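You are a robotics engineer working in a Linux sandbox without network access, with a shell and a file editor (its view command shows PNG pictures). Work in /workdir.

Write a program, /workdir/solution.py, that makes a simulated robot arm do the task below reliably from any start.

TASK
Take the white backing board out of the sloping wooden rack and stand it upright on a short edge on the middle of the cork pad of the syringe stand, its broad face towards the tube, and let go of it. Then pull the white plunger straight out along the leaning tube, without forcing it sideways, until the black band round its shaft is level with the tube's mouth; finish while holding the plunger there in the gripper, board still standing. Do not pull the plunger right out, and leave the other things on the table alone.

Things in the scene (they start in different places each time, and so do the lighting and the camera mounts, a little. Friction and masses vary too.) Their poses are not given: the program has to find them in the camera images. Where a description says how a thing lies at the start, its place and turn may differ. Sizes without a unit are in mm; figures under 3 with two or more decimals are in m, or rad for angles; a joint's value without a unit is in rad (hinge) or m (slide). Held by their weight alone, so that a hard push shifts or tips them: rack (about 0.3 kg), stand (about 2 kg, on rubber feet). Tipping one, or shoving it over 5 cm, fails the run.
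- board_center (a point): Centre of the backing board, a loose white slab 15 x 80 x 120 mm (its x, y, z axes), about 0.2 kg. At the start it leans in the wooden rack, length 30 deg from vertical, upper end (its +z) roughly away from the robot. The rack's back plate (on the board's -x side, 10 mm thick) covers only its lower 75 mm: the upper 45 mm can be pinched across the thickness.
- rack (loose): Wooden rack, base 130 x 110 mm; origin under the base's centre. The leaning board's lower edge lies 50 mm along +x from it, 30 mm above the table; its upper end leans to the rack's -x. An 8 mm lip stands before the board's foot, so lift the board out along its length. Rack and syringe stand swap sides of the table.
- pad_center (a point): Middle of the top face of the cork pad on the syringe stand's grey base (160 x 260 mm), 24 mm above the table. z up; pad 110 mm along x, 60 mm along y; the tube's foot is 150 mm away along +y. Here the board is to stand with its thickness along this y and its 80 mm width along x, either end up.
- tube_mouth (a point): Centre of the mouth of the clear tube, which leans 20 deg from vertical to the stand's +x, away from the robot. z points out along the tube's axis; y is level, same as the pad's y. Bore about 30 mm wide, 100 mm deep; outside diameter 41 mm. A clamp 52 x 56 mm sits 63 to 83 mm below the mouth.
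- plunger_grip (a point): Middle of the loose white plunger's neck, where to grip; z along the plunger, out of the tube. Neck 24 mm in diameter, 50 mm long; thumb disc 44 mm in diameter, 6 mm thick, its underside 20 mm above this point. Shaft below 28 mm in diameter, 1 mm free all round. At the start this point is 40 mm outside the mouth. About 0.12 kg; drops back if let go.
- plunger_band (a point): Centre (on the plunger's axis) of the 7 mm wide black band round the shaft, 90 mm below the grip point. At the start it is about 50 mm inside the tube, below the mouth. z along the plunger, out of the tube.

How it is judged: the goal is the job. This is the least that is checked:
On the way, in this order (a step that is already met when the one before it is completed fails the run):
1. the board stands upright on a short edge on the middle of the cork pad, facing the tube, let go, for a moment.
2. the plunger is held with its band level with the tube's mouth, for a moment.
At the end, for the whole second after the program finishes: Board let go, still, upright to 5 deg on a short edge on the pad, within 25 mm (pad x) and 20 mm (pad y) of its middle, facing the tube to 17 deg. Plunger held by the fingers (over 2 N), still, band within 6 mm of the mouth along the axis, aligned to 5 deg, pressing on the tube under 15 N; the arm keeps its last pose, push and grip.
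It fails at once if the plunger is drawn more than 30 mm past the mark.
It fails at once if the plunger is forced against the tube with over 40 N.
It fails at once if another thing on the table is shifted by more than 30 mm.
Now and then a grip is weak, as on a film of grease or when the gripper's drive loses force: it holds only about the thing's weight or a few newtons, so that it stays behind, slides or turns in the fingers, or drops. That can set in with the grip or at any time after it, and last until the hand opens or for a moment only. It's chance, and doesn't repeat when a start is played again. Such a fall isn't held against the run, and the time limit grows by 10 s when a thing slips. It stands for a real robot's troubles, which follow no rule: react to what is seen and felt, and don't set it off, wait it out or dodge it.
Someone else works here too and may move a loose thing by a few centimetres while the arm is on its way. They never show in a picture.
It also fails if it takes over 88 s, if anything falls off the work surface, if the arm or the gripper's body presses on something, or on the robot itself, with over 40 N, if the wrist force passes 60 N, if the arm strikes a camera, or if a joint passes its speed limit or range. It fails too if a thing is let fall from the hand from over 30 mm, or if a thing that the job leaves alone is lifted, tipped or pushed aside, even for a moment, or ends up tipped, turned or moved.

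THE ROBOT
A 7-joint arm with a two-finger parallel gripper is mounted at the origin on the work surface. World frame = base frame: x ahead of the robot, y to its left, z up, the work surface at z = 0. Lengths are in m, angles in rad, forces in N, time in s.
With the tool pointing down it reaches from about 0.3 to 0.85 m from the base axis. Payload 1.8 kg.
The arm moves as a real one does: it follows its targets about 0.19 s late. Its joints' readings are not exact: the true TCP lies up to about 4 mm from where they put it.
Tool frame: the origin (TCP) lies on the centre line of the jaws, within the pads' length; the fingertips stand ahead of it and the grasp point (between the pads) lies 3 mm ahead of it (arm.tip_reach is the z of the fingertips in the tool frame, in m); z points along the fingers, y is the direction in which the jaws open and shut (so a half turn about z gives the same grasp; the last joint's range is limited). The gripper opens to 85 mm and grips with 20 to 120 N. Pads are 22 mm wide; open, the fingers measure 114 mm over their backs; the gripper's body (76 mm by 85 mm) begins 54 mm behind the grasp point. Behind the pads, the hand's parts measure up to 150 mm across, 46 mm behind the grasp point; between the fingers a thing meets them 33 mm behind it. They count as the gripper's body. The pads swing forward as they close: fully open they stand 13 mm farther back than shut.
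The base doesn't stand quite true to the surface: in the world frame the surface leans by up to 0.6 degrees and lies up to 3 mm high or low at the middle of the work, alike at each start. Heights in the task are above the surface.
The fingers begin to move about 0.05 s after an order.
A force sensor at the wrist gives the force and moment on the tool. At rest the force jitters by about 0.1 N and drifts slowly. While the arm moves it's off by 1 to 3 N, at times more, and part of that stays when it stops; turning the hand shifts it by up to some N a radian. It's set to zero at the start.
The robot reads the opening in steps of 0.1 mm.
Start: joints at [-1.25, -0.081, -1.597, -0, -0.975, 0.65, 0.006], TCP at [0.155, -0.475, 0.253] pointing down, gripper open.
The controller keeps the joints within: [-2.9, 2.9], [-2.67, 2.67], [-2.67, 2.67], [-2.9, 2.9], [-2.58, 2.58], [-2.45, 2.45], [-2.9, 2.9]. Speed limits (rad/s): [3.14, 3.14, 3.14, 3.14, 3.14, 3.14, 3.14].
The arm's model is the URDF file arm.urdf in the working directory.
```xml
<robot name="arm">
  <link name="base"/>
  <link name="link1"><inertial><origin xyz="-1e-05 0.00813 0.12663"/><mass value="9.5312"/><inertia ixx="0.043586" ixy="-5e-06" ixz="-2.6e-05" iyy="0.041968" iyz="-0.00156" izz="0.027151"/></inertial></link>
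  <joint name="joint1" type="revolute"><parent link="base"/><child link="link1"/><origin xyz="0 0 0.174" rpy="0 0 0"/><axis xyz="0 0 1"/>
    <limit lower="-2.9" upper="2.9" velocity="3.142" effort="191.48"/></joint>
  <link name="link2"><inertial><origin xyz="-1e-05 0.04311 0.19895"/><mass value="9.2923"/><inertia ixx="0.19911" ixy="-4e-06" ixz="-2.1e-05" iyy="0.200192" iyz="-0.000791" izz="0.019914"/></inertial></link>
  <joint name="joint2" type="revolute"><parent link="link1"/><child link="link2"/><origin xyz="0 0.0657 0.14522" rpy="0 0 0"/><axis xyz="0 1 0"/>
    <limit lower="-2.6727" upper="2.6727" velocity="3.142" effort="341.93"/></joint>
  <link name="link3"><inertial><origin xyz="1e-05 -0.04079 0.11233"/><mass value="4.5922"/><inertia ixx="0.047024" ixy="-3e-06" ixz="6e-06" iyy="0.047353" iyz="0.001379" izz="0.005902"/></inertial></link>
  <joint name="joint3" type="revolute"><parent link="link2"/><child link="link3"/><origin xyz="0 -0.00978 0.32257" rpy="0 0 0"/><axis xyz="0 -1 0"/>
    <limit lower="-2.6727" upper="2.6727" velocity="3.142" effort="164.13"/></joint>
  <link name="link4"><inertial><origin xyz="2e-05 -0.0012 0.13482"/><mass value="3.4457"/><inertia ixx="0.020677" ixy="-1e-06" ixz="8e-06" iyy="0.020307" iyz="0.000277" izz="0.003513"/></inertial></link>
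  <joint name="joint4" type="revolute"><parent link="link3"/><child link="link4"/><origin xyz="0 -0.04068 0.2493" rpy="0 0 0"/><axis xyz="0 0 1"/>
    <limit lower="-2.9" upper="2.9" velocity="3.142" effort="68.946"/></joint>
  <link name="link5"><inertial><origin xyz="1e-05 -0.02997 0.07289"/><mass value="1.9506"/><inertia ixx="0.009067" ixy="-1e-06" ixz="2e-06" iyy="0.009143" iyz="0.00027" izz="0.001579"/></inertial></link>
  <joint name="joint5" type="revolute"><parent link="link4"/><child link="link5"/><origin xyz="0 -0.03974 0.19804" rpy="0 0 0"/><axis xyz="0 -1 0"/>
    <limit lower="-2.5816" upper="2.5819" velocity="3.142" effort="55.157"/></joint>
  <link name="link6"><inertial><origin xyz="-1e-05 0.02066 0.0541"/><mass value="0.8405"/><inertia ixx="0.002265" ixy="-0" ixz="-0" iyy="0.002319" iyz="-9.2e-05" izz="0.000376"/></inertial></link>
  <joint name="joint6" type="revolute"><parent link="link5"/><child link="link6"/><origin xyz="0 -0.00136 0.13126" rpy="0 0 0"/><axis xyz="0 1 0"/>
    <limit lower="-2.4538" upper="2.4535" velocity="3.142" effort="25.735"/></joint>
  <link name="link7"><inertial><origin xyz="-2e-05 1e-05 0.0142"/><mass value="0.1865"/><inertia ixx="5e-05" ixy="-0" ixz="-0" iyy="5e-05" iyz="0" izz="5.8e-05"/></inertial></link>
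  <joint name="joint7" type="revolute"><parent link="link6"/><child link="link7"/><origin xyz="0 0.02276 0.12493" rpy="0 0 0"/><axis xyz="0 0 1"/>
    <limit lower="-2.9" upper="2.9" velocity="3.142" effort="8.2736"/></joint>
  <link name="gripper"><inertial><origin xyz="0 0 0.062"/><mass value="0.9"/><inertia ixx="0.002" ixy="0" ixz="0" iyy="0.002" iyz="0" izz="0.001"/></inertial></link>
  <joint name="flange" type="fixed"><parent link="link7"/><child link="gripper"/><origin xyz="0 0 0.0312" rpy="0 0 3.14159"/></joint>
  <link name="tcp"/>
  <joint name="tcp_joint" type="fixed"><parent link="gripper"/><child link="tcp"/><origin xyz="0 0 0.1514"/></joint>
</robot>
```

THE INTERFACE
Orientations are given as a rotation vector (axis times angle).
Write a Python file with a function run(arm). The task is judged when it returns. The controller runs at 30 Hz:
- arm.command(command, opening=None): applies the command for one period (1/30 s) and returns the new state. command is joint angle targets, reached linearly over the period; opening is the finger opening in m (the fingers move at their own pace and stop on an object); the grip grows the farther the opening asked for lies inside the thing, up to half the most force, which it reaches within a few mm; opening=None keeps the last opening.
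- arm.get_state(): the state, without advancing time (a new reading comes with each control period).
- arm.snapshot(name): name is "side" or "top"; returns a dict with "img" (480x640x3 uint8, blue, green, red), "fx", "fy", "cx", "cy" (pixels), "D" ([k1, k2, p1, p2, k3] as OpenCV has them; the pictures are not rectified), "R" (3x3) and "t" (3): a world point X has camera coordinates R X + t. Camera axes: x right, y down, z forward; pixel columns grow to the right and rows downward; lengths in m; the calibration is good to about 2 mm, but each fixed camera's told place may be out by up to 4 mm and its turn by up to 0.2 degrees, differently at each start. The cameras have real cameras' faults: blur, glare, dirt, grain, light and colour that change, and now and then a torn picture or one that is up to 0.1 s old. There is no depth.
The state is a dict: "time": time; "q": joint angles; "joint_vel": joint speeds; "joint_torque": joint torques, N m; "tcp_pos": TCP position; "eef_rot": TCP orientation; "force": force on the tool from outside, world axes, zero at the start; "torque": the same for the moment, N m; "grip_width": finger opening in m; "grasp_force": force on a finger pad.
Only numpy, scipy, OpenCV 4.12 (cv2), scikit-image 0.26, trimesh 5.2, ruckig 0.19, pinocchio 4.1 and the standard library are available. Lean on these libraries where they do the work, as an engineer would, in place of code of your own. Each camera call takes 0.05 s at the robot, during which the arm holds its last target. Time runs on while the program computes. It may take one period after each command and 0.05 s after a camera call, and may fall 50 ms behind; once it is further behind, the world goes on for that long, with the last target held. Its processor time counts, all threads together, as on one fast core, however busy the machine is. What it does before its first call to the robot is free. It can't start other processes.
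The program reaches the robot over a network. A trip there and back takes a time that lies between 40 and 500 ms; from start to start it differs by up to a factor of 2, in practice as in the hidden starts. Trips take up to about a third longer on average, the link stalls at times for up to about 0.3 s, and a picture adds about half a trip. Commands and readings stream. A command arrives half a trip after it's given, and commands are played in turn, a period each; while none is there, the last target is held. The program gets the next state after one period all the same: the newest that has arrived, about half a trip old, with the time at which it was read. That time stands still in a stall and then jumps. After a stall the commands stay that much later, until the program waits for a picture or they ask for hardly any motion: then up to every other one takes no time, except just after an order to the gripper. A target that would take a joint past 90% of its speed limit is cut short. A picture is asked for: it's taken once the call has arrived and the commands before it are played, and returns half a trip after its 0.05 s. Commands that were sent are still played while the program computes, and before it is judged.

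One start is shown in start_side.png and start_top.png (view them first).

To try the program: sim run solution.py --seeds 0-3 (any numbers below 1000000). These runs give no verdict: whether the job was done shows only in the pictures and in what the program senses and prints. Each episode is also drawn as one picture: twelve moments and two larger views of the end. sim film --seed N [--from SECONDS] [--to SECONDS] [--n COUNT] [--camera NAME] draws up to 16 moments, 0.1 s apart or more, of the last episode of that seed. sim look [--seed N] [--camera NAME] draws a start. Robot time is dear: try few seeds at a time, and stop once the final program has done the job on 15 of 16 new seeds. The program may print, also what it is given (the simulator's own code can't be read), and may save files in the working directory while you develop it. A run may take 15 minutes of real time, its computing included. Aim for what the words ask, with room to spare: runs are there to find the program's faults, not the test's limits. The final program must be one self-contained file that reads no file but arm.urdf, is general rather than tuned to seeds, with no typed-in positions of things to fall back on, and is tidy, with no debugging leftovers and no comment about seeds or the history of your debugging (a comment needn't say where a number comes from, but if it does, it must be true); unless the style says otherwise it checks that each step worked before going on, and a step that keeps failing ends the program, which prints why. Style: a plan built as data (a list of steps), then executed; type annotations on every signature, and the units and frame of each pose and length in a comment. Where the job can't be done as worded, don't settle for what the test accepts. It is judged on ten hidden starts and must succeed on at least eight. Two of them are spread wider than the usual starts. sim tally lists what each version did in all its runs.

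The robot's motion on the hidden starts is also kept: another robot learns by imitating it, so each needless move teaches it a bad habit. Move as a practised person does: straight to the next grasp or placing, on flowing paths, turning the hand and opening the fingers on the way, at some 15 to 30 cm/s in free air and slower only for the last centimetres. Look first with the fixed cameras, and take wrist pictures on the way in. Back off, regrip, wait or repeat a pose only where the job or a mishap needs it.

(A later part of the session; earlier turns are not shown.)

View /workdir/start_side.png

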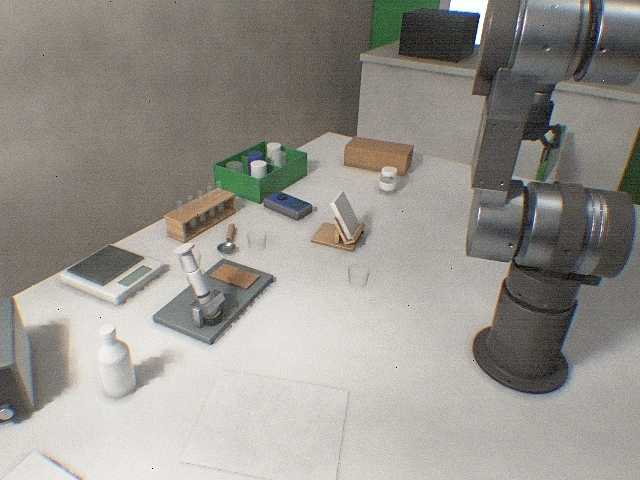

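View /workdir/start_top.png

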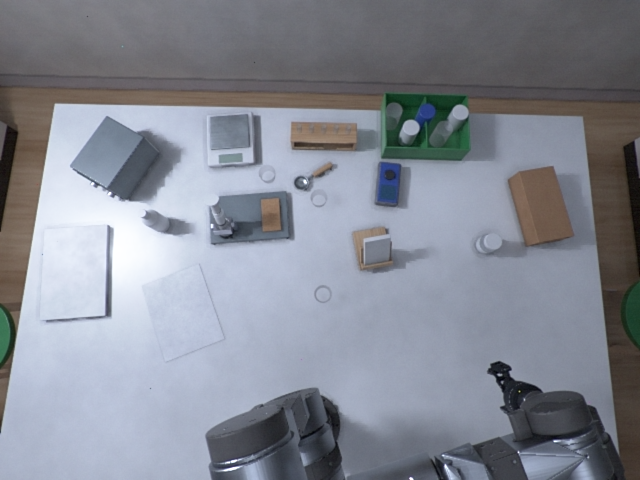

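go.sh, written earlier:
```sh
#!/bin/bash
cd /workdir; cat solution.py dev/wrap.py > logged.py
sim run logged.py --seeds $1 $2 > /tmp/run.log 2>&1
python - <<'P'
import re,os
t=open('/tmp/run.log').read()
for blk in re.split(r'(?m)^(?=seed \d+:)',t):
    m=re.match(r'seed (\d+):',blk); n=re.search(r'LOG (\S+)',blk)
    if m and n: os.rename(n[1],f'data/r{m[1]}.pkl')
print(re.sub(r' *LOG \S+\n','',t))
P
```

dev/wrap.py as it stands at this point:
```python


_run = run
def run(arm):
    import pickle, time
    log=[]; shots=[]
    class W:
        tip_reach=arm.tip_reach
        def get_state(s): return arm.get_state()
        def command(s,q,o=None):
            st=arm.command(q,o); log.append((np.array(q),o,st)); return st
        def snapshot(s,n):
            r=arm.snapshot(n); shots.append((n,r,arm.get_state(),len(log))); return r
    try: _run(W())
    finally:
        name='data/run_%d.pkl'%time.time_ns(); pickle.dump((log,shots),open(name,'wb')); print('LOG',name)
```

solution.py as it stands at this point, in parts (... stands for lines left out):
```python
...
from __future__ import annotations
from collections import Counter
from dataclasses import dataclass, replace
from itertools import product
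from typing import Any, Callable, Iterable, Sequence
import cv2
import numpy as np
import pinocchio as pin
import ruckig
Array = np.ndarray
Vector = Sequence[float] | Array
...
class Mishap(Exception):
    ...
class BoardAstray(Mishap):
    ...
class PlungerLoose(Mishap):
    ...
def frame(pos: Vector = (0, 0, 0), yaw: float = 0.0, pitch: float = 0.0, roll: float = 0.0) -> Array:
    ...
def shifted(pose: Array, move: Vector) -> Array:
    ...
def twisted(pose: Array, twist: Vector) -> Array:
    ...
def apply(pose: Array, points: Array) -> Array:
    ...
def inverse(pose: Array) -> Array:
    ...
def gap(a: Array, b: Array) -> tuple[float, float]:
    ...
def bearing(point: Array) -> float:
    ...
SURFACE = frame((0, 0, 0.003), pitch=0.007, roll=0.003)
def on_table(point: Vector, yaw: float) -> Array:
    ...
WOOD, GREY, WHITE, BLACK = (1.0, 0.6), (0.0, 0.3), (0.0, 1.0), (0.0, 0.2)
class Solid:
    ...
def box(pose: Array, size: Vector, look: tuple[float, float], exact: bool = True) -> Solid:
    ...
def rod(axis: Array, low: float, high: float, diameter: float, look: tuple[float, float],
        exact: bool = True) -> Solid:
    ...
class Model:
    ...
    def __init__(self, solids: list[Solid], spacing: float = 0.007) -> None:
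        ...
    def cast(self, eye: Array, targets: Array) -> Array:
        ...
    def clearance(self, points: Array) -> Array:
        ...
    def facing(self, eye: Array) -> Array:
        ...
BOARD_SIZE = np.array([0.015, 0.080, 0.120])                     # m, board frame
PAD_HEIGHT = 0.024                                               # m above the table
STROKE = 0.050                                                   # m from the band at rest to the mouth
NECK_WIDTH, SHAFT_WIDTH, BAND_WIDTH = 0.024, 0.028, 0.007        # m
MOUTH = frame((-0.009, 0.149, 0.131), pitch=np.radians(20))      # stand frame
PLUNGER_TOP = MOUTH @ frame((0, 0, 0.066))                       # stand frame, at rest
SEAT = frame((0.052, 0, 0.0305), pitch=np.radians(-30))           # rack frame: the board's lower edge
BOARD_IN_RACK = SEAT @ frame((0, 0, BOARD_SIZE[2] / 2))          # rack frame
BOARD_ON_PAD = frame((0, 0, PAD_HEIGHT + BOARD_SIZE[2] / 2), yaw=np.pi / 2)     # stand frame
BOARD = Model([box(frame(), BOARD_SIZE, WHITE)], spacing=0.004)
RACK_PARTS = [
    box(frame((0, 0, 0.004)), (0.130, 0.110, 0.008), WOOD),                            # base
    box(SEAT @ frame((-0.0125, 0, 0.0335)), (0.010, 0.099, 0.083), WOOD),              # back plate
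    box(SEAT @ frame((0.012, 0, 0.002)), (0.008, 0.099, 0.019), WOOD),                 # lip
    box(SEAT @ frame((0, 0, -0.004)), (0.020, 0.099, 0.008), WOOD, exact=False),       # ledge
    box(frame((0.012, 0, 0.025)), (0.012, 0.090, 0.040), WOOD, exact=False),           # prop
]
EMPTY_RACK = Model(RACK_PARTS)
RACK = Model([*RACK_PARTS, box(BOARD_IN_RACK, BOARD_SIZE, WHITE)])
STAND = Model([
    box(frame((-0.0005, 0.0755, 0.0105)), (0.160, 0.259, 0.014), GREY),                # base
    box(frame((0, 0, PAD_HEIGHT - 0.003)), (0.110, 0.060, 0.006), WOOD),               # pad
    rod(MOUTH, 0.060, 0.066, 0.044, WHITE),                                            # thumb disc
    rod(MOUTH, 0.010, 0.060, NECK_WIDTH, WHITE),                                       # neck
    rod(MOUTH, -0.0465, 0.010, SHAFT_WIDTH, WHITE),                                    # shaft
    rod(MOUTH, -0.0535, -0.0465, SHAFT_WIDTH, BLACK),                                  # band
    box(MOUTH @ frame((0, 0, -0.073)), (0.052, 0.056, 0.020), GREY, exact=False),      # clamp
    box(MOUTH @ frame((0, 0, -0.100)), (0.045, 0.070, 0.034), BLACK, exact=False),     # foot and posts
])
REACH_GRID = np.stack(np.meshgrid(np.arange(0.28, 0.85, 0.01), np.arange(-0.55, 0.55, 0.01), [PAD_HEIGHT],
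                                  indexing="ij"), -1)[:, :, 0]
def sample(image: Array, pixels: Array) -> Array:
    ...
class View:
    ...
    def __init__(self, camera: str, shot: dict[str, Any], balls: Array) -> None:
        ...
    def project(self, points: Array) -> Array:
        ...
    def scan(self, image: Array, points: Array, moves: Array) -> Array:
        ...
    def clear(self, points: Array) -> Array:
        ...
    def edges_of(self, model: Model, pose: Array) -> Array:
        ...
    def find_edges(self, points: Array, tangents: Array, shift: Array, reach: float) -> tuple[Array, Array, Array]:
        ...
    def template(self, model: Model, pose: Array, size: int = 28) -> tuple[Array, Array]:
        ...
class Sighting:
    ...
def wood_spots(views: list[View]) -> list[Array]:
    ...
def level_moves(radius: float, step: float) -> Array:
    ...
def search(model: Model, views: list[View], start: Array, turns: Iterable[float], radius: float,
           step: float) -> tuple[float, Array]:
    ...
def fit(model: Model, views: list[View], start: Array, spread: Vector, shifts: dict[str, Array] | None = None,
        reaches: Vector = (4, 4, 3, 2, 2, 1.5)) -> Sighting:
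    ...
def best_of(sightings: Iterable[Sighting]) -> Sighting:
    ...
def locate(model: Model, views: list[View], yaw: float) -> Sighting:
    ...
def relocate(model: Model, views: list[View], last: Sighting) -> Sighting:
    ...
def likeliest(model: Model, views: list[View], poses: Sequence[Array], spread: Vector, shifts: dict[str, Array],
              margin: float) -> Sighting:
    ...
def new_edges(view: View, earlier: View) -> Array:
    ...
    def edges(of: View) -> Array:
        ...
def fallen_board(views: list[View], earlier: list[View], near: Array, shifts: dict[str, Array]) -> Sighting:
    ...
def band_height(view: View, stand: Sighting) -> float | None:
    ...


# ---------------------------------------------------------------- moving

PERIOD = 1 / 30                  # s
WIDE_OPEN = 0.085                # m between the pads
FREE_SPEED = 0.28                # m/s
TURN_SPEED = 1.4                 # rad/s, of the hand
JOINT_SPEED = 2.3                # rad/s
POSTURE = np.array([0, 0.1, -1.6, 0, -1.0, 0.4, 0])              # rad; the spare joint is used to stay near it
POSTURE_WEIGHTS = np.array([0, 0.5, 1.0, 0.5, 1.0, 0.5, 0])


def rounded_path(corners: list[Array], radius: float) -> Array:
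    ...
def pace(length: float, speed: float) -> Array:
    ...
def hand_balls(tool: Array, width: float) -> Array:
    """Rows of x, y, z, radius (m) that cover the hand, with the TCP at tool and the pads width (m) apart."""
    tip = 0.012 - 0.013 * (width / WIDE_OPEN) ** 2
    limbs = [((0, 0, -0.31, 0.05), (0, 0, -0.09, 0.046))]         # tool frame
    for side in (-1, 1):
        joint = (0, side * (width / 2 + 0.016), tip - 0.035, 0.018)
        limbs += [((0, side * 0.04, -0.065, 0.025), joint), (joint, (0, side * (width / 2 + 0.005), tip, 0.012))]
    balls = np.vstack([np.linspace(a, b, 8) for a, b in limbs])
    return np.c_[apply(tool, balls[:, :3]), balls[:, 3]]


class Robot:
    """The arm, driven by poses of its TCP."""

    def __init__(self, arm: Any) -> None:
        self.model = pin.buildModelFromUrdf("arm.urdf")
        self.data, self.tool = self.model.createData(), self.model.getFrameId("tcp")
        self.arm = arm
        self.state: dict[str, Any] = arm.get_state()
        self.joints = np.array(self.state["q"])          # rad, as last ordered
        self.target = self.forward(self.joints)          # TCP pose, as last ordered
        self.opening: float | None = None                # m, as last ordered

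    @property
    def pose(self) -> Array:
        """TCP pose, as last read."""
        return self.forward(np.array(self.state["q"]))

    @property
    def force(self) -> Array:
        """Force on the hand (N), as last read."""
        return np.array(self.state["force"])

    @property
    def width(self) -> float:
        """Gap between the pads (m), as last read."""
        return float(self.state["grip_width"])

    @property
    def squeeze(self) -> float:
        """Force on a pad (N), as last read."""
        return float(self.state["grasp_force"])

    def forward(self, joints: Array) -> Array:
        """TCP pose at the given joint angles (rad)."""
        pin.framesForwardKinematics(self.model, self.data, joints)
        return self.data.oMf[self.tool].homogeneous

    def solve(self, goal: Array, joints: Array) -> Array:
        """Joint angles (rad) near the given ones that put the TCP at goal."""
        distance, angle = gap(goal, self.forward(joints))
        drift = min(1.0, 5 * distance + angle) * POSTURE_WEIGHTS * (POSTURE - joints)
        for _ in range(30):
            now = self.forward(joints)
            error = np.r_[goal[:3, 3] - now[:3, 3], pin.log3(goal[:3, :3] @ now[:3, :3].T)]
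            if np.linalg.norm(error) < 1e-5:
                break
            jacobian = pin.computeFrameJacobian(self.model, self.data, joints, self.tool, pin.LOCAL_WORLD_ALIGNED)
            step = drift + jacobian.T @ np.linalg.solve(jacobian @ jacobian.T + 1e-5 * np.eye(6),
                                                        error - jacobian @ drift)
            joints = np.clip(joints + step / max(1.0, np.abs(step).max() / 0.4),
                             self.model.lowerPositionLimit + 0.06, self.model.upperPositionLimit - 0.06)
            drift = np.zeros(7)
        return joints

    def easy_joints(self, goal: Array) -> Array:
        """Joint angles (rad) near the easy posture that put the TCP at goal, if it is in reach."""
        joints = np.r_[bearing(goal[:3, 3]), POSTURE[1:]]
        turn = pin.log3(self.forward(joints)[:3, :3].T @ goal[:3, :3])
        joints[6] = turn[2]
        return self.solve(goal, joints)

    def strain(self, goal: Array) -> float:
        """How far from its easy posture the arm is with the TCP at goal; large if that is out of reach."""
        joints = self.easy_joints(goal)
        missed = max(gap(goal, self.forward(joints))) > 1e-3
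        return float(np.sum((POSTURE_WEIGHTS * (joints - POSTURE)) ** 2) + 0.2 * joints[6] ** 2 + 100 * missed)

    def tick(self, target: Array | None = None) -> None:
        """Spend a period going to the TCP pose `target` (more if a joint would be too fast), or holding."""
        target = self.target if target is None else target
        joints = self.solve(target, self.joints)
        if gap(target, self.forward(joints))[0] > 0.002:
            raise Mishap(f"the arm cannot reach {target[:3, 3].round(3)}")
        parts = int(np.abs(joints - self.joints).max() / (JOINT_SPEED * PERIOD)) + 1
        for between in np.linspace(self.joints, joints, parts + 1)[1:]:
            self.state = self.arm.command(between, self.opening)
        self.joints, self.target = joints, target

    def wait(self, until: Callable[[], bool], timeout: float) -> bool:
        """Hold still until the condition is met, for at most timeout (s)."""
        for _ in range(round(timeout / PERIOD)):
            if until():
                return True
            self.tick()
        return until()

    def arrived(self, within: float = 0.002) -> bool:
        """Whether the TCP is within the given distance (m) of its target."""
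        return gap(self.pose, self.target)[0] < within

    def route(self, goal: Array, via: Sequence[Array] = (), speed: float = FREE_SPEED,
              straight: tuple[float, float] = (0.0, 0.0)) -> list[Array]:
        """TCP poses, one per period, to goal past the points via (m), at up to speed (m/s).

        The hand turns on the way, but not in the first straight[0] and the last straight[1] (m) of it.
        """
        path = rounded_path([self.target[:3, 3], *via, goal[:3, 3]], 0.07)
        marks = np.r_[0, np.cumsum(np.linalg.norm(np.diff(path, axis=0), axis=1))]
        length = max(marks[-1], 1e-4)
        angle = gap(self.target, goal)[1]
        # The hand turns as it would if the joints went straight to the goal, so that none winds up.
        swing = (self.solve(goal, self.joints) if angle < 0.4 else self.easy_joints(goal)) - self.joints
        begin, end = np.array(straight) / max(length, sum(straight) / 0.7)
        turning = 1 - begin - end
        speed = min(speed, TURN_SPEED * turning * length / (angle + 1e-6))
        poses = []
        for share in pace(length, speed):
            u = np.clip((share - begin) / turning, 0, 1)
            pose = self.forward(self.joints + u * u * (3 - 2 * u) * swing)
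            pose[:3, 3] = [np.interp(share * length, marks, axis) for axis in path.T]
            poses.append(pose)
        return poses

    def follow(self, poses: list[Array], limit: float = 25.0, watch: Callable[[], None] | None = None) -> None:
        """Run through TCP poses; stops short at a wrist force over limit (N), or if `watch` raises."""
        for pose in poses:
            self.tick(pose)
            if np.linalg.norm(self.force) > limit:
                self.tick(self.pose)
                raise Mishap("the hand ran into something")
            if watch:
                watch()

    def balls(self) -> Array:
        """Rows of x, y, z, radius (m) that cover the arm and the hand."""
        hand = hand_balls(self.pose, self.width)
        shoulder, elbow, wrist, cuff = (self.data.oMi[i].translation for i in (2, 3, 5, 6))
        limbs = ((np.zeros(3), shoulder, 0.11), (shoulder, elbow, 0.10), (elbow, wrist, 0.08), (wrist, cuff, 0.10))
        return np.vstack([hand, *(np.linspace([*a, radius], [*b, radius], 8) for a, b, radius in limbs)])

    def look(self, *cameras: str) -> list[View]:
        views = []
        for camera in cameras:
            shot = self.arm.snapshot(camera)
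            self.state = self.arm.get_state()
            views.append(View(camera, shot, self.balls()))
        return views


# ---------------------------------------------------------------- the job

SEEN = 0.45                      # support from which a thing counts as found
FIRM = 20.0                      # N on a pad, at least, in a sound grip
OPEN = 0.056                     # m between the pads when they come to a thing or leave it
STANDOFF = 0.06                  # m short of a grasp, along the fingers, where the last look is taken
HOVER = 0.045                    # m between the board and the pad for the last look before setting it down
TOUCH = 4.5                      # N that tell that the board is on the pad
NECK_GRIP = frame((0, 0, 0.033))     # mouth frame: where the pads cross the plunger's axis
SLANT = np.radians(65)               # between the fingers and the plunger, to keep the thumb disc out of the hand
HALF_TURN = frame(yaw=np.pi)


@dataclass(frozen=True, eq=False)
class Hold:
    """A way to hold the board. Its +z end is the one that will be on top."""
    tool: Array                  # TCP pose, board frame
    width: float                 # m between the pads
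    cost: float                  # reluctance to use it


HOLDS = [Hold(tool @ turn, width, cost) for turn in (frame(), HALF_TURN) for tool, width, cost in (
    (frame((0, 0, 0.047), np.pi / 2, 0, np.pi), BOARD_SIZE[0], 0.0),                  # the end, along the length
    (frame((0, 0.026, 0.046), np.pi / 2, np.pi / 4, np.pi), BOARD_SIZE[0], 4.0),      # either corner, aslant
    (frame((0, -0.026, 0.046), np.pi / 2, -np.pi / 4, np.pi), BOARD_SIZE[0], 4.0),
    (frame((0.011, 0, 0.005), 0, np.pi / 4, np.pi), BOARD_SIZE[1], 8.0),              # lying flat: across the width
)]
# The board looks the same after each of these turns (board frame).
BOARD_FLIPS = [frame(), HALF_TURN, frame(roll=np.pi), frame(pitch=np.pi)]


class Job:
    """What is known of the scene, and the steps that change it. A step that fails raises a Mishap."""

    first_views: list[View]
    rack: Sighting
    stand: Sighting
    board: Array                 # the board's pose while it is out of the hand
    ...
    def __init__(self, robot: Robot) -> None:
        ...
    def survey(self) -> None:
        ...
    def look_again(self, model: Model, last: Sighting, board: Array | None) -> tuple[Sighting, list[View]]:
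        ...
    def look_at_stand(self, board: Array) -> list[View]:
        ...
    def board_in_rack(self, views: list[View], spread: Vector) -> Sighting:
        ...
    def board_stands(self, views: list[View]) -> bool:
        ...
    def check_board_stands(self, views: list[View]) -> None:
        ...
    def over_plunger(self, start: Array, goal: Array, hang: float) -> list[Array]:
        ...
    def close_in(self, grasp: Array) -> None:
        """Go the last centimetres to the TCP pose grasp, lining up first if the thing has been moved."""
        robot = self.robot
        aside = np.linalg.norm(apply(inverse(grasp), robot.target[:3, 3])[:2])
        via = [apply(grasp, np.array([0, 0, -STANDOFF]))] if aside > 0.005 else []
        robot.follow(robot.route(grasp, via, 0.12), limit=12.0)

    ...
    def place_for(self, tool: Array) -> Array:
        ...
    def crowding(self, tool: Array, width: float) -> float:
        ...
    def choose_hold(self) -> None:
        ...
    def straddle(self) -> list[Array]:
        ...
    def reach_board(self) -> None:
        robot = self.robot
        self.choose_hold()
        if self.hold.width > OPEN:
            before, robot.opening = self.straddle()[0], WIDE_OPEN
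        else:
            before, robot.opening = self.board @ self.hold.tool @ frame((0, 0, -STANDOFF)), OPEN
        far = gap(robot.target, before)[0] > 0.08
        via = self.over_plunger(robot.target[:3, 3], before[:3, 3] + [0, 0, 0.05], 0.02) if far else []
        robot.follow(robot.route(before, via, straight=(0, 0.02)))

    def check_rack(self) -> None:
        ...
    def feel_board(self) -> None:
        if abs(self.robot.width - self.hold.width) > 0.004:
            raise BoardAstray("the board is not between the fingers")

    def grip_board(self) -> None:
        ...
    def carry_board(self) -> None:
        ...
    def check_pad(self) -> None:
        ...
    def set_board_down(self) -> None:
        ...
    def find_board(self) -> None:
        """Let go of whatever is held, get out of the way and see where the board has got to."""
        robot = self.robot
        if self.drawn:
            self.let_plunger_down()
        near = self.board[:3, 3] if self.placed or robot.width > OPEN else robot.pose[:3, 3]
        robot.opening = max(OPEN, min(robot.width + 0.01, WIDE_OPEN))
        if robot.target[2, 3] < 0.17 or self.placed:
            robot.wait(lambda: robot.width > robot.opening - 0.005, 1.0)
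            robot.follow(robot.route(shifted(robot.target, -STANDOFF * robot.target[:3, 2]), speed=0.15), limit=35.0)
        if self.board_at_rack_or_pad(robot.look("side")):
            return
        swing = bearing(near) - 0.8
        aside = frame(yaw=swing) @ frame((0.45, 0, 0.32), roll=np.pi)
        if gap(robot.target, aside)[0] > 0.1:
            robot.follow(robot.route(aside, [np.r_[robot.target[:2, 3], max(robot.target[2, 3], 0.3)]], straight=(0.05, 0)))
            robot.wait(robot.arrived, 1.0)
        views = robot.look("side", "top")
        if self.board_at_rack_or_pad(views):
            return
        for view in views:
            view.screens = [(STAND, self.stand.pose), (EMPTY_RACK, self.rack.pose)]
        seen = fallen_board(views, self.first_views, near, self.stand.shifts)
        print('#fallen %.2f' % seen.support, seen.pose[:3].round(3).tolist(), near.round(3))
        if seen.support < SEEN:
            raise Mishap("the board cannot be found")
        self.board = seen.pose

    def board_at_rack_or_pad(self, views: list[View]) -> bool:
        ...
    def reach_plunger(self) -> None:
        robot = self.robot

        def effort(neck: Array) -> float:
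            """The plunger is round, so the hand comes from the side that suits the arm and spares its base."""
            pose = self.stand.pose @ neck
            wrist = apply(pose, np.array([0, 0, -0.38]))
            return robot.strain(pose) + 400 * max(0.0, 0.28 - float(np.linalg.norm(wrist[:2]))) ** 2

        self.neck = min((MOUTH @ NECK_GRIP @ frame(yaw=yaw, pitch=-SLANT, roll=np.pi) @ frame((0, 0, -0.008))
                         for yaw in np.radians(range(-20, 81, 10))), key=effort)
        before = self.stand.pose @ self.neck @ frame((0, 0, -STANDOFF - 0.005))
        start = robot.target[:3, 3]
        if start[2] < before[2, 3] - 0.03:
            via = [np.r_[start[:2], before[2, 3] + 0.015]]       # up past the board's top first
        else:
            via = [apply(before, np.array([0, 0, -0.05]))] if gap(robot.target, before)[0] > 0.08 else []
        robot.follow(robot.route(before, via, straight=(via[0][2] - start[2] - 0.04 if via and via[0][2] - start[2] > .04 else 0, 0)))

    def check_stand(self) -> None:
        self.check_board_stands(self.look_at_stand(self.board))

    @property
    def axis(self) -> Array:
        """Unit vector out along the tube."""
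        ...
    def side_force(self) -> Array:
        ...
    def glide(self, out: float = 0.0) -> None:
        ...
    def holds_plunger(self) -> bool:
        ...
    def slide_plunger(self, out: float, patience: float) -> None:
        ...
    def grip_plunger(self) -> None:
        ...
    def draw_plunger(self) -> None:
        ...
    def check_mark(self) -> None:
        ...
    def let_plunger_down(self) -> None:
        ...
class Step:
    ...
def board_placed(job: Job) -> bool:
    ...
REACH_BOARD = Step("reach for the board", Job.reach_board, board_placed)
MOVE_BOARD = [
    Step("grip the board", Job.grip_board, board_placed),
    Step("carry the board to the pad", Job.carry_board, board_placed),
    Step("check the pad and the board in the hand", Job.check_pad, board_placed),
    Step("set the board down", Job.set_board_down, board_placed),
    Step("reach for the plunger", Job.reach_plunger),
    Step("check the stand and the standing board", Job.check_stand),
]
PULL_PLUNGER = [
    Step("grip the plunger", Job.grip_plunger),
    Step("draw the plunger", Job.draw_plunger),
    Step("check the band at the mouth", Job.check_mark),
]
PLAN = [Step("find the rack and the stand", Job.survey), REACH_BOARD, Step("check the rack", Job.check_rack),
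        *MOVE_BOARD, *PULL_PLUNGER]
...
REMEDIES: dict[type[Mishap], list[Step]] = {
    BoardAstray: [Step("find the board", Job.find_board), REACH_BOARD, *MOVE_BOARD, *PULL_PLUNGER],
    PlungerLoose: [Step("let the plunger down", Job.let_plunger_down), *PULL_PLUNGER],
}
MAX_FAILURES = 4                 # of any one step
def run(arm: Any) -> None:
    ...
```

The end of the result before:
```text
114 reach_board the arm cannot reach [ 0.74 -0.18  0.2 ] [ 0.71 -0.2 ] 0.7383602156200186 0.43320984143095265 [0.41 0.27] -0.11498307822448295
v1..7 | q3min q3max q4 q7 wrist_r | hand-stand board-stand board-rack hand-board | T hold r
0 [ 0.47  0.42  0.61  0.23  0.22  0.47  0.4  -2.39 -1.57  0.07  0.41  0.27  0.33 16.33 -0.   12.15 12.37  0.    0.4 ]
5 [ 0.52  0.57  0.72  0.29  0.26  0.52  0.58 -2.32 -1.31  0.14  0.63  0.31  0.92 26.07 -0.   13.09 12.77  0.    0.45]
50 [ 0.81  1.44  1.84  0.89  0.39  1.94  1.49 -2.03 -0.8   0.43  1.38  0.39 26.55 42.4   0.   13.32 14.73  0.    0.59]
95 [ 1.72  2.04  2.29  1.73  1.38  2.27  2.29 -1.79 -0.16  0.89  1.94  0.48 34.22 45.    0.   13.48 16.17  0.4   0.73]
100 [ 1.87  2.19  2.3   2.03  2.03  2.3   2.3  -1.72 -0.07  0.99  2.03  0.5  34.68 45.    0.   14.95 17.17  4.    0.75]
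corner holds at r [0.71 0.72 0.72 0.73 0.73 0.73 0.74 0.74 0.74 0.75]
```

```bash
cd /workdir; cat > dev/ed.py <<'E'
class Ed:
    def __init__(s,p='solution.py'): s.p=p;s.s=open(p).read()
    def __call__(s,a,b):
        assert s.s.count(a)==1,(s.s.count(a),a); s.s=s.s.replace(a,b); open(s.p,'w').write(s.s)
    def between(s,a,b,new):
        i=s.s.index(a);j=s.s.index(b,i); s.s=s.s[:i]+new+s.s[j:]; open(s.p,'w').write(s.s)
E
rm dev/head.py dev/job.py; python - <<'E'
import sys; sys.path.insert(0,'dev')
from ed import Ed
e=Ed()
e.between("        start = robot.target[:3, 3]\n        if start[2] < before","    def check_stand",'''        rise = before[2, 3] + 0.015 - robot.target[2, 3]         # up past the board's top first
        via = [robot.target[:3, 3] + [0, 0, rise]] if rise > 0.04 else []
        robot.follow(robot.route(before, via, straight=(max(rise - 0.04, 0.0), 0.0)))

''')
e("speed = min(speed, TURN_SPEED * turning * length / (angle + 1e-6))","speed = min(speed, TURN_SPEED * turning * length / max(angle, *np.abs(swing[1:]), 1e-6))")
e("TURN_SPEED = 1.4                 # rad/s, of the hand","TURN_SPEED = 1.4                 # rad/s, of the hand and of each joint, averaged over a turn")
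e('''                cost = hold.cost + self.crowding(grasp, WIDE_OPEN if across else OPEN) \\
                    + self.robot.strain(grasp @ frame((0, 0, -STANDOFF))) + self.robot.strain(self.place_for(hold.tool)) \\
                    + 5 * sum(max(gap(grasp, tried)) < 0.2 for tried in self.blocked)
''','''                above = shifted(grasp @ frame((0, 0, -STANDOFF)), (0, 0, 0.04))
                cost = (hold.cost + self.crowding(grasp, WIDE_OPEN if across else OPEN)
                        + self.robot.strain(above) + self.robot.strain(self.place_for(hold.tool))
                        + 5 * sum(max(gap(grasp, tried)) < 0.2 for tried in self.blocked))
''')
e('''0.004:
            raise BoardAstray("the board is not between''','''0.004:
            self.board = self.robot.pose @ inverse(self.hold.tool)
            raise BoardAstray("the board is not between''')
e('''        robot = self.robot
        if self.drawn:
            self.let_plunger_down()
        near = self.board[:3, 3] if self.placed or robot.width > OPEN else robot.pose[:3, 3]
''','''        robot, near = self.robot, self.board[:3, 3]
        among_things = self.drawn or robot.target[2, 3] < 0.17
        if self.drawn:
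            self.let_plunger_down()
''')
e("if robot.target[2, 3] < 0.17 or self.placed:","if among_things:")
e("    board: Array                 # the board's pose while it is out of the hand","    board: Array                 # the board's pose when it was last known to be out of the hand")
e=Ed('dev/kin.py')
e("    wr=min(","    c4=min(c4,min(cl(BOARD,j.rack.pose@BOARD_IN_RACK,b[:,:3],b[:,3]) for b in hb[:marks[0]]))\n    wr=min(")
e=Ed('dev/wrap.py')
e("            st=arm.command(q,o);","            o=inject(o)\n            st=arm.command(q,o);")
e("_run = run\n",'''_run = run
FAULT = None
_ctx = {'n': None, 'used': False}
def inject(o):
    if FAULT and _ctx['n'] is not None:
        _ctx['n'] += 1
        if FAULT[1] <= _ctx['n'] < FAULT[1] + FAULT[2]: return FAULT[3]
    return o
def _hook(step):
    act = step.action
    def f(job):
        if FAULT and not _ctx['used'] and act.__name__ == FAULT[0]: _ctx['n'] = 0; _ctx['used'] = True
        act(job)
    object.__setattr__(step, 'action', f)
for _s in PLAN: _hook(_s)
''')
e=Ed('dev/go.sh')
e("cat solution.py dev/wrap.py > logged.py","cat solution.py dev/wrap.py | sed \"s/^FAULT = None/FAULT = ${2:-None}/\" > logged.py")
e("--seeds $1 $2","--seeds $1 --film")
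e("print(re.sub(r' *LOG \\S+\\n','',t))","print(re.sub(r' *LOG \\S+\\n|  printed:\\n|\\(forces smoothed.*?\\)','',t))")
E
OMP_NUM_THREADS=1 python dev/kin.py 200
dev/go.sh 10 "('carry_board',0,24,0.0175)"; dev/go.sh 11 "('carry_board',42,12,0.025)";  dev/go.sh 12 "('carry_board',45,12,0.025)"; dev/go.sh 13 "('draw_plunger',15,25,0.025)"
```

```text
v1..7 | q3min q3max q4 q7 wrist_r | hand-stand board-stand board-rack hand-board | T hold r
0 [ 0.47  0.42  0.49  0.22  0.21  0.34  0.4  -2.39 -1.57  0.07  0.41  0.27 -8.99 16.33 -0.   12.15 12.37  0.    0.4 ]
5 [ 0.52  0.57  0.67  0.29  0.25  0.5   0.56 -2.32 -1.31  0.14  0.63  0.31  0.72 26.07 -0.   13.05 12.77  0.    0.45]
50 [ 0.79  1.44  1.83  0.86  0.39  1.79  1.49 -2.03 -0.81  0.44  1.39  0.4  26.59 42.99  0.   13.33 14.73  0.    0.59]
95 [ 1.38  1.84  2.26  1.6   1.37  2.27  2.11 -1.79 -0.16  0.89  1.94  0.48 34.22 45.    0.   13.48 16.11  4.    0.73]
100 [ 1.46  1.91  2.3   2.02  2.03  2.3   2.15 -1.72 -0.07  0.99  2.03  0.5  34.68 45.    0.   13.49 17.17  4.    0.75]
corner holds at r [0.71 0.72 0.72 0.73 0.73 0.73 0.74 0.74 0.74 0.74 0.75]
seed 10: ran (21.88 s, 0.58 s of it while the program computed)
  peaks : {'wrist_N': 19.93, 'joint_speed': 0.57}
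    #survey 0.8573371767997742 0.8738793134689331 [ 0.55410006  0.08121255 -0.0010474 ] [ 0.67000063 -0.15579316 -0.00236043]
    #hold 4 3.7 12
    #again 0.92 [0. 0.] 3.9667
    #inrack 0.94 [-0.      0.0002 -0.    ]
    could not carry the board to the pad: the board is not between the fingers
    #rack? 0.94 0.8081434655189514 0.8706946063041687
    #hold 4 3.6 12
    #again 0.88 [0. 0.] 12.5333
    #inhand 0.74 -0.0065 0.019
    #touch -0.0035 0.003 14.3917
    #again 0.87 [0. 0.] 16.5417
    #stands 0.83 [-0.0013 -0.0066 -0.0001] 0.009
    #neck 0.022907999999999998 [ -0.6 -10.9   1. ] 18.6583
    #stands 0.86 [ 0.0003 -0.0066 -0.0001] 0.02
    #band -0.002999999999999947 [-0.6  2.2  0.1] 20.4833
    done: the board stands on the pad and the plunger is held at its mark
seed 10 drawn, picture: /workdir/pics/film_32_10.png
1 run

seed 11: ran (51.64 s, 8.35 s of it while the program computed)
  peaks : {'wrist_N': 3.84, 'joint_speed': 0.5}
    #survey 0.8232385516166687 0.7371129393577576 [ 4.92268256e-01  8.32501400e-02 -1.31788321e-04] [ 0.46649052 -0.26894192 -0.00086905]
    #hold 0 1.2 12
    #again 0.76 [0. 0.] 2.825
    #inrack 0.71 [-0.      0.0001  0.    ]
    could not carry the board to the pad: the board is not between the fingers
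    #rack? 0.14 0.7820144581794739 0.9016173171997071
    #stands 0.19 [-0.0036  0.0146 -0.0001] 0.016
    #rack? 0.32 0.6997622537612915 0.8439740228652954
    #stands 0.23 [ 0.0082 -0.0086 -0.0001] 0.022
    #fallen 0.44 [[-0.938, -0.347, -0.003, 0.333], [0.347, -0.938, -0.002, -0.091], [-0.002, -0.003, 1.0, 0.056]] [ 0.479 -0.109  0.197]
    could not find the board: the board cannot be found
    #rack? 0.11 0.7582174825668335 0.8742834615707398
    #stands 0.19 [-0.0037  0.0148 -0.0001] 0.034
    #rack? 0.29 0.6660137462615967 0.8478386092185974
    #stands 0.23 [ 0.0036  0.0152 -0.    ] 0.041
    #fallen 0.57 [[-0.939, -0.344, -0.003, 0.332], [0.344, -0.939, -0.006, -0.089], [-0.001, -0.007, 1.0, 0.058]] [ 0.479 -0.109  0.197]
    #hold 0 0.8 12
    could not grip the board: the fingers got no firm grip on the board
    #rack? 0.35 0.7400178909301758 0.8637340950965882
    #stands 0.18 [-0.0035  0.0147 -0.0001] 0.048
    #rack? 0.16 0.6809948372840882 0.8608016657829285
    #stands 0.23 [ 0.003   0.0148 -0.0001] 0.04
    #fallen 0.57 [[-0.944, -0.33, 0.003, 0.33], [0.33, -0.944, 0.001, -0.094], [0.003, 0.002, 1.0, 0.058]] [ 0.332 -0.089  0.058]
    #hold 4 0.8 12
    could not grip the board: the fingers got no firm grip on the board
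    #rack? 0.35 0.716756432056427 0.874170093536377
    #stands 0.18 [-0.0033  0.0147 -0.0001] 0.048
    #rack? 0.30 0.6750251340866089 0.8531941461563111
    #stands 0.22 [ 0.0076  0.0148 -0.0001] 0.058
    #fallen 0.53 [[-0.947, -0.323, 0.007, 0.331], [0.323, -0.947, -0.002, -0.094], [0.007, 0.001, 1.0, 0.057]] [ 0.33  -0.094  0.058]
    #hold 0 0.8 12
    could not grip the board: the fingers got no firm grip on the board
    #rack? 0.42 0.745640664100647 0.8535265612602234
    #stands 0.19 [-0.0037  0.0148 -0.0001] 0.04
    #rack? 0.30 0.6639120268821717 0.8520481276512146
    #stands 0.24 [ 0.0036  0.0152 -0.    ] 0.042
    #fallen 0.57 [[-0.954, -0.301, 0.004, 0.33], [0.301, -0.954, -0.007, -0.092], [0.006, -0.005, 1.0, 0.059]] [ 0.331 -0.094  0.057]
    #hold 4 0.8 12
    could not grip the board: the fingers got no firm grip on the board
    giving up: that step has failed 4 times
seed 11 drawn, picture: /workdir/pics/film_33_11.png
1 run

seed 12: ran (19.45 s, 2.02 s of it while the program computed)
  peaks : {'wrist_N': 45.27, 'joint_speed': 0.46}
    #survey 0.8677762150764465 0.8285214900970459 [ 0.51039543 -0.28399778 -0.00183244] [5.33394144e-01 2.85755249e-01 1.35342601e-04]
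    #hold 4 1.7 12
    #again 0.89 [0. 0.] 4.8583
    #inrack 0.91 [-0.      0.0003  0.    ]
    could not carry the board to the pad: the board is not between the fingers
    #rack? 0.20 0.8524647641181946 0.8822391319274903
    #stands 0.19 [ 0.0137  0.0142 -0.0001] 0.001
    #rack? 0.25 0.8230151820182801 0.904729335308075
    #stands 0.19 [0.0004 0.0146 0.0001] 0.002
    #fallen 0.86 [[0.004, -0.924, -0.382, 0.412], [0.01, 0.382, -0.924, -0.106], [1.0, -0.0, 0.01, 0.007]] [0.526 0.099 0.266]
    #hold 7 19.1 4
    could not carry the board to the pad: the hand ran into something
    could not carry the board to the pad: the hand ran into something
    could not carry the board to the pad: the hand ran into something
    giving up: that step has failed 4 times
seed 12 drawn, picture: /workdir/pics/film_34_12.png
1 run

seed 13: ran (24.02 s, 0.53 s of it while the program computed)
  peaks : {'wrist_N': 13.47, 'joint_speed': 0.63}
    #survey 0.8398688435554504 0.764551043510437 [ 0.60095984 -0.35759818 -0.00230369] [4.78032009e-01 1.90924447e-01 1.20775705e-04]
    #hold 0 1.1 12
    #again 0.82 [0. 0.] 4.2
    #inrack 0.88 [ 0.      0.0001 -0.    ]
    #again 0.96 [0. 0.] 9.4167
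    #inhand 0.84 -0.0054 0.017
    #touch -0.0073 -0.0012 11.55
    #again 0.97 [0. 0.] 13.7667
    #stands 0.85 [-0.0003 -0.004  -0.0002] 0.004
    #neck 0.023046 [-8.4 -9.7  1.9] 15.775
    could not draw the plunger: the grip on the plunger has gone slack
    #neck 0.023046 [-5.7 -6.   1.4] 20.7333
    #stands 0.88 [ 0.001  -0.0048 -0.0002] 0.012
    #band -0.0004999999999999449 [ 1.   2.5 -0.1] 22.6417
    done: the board stands on the pad and the plunger is held at its mark
seed 13 drawn, picture: /workdir/pics/film_35_13.png
1 run
```

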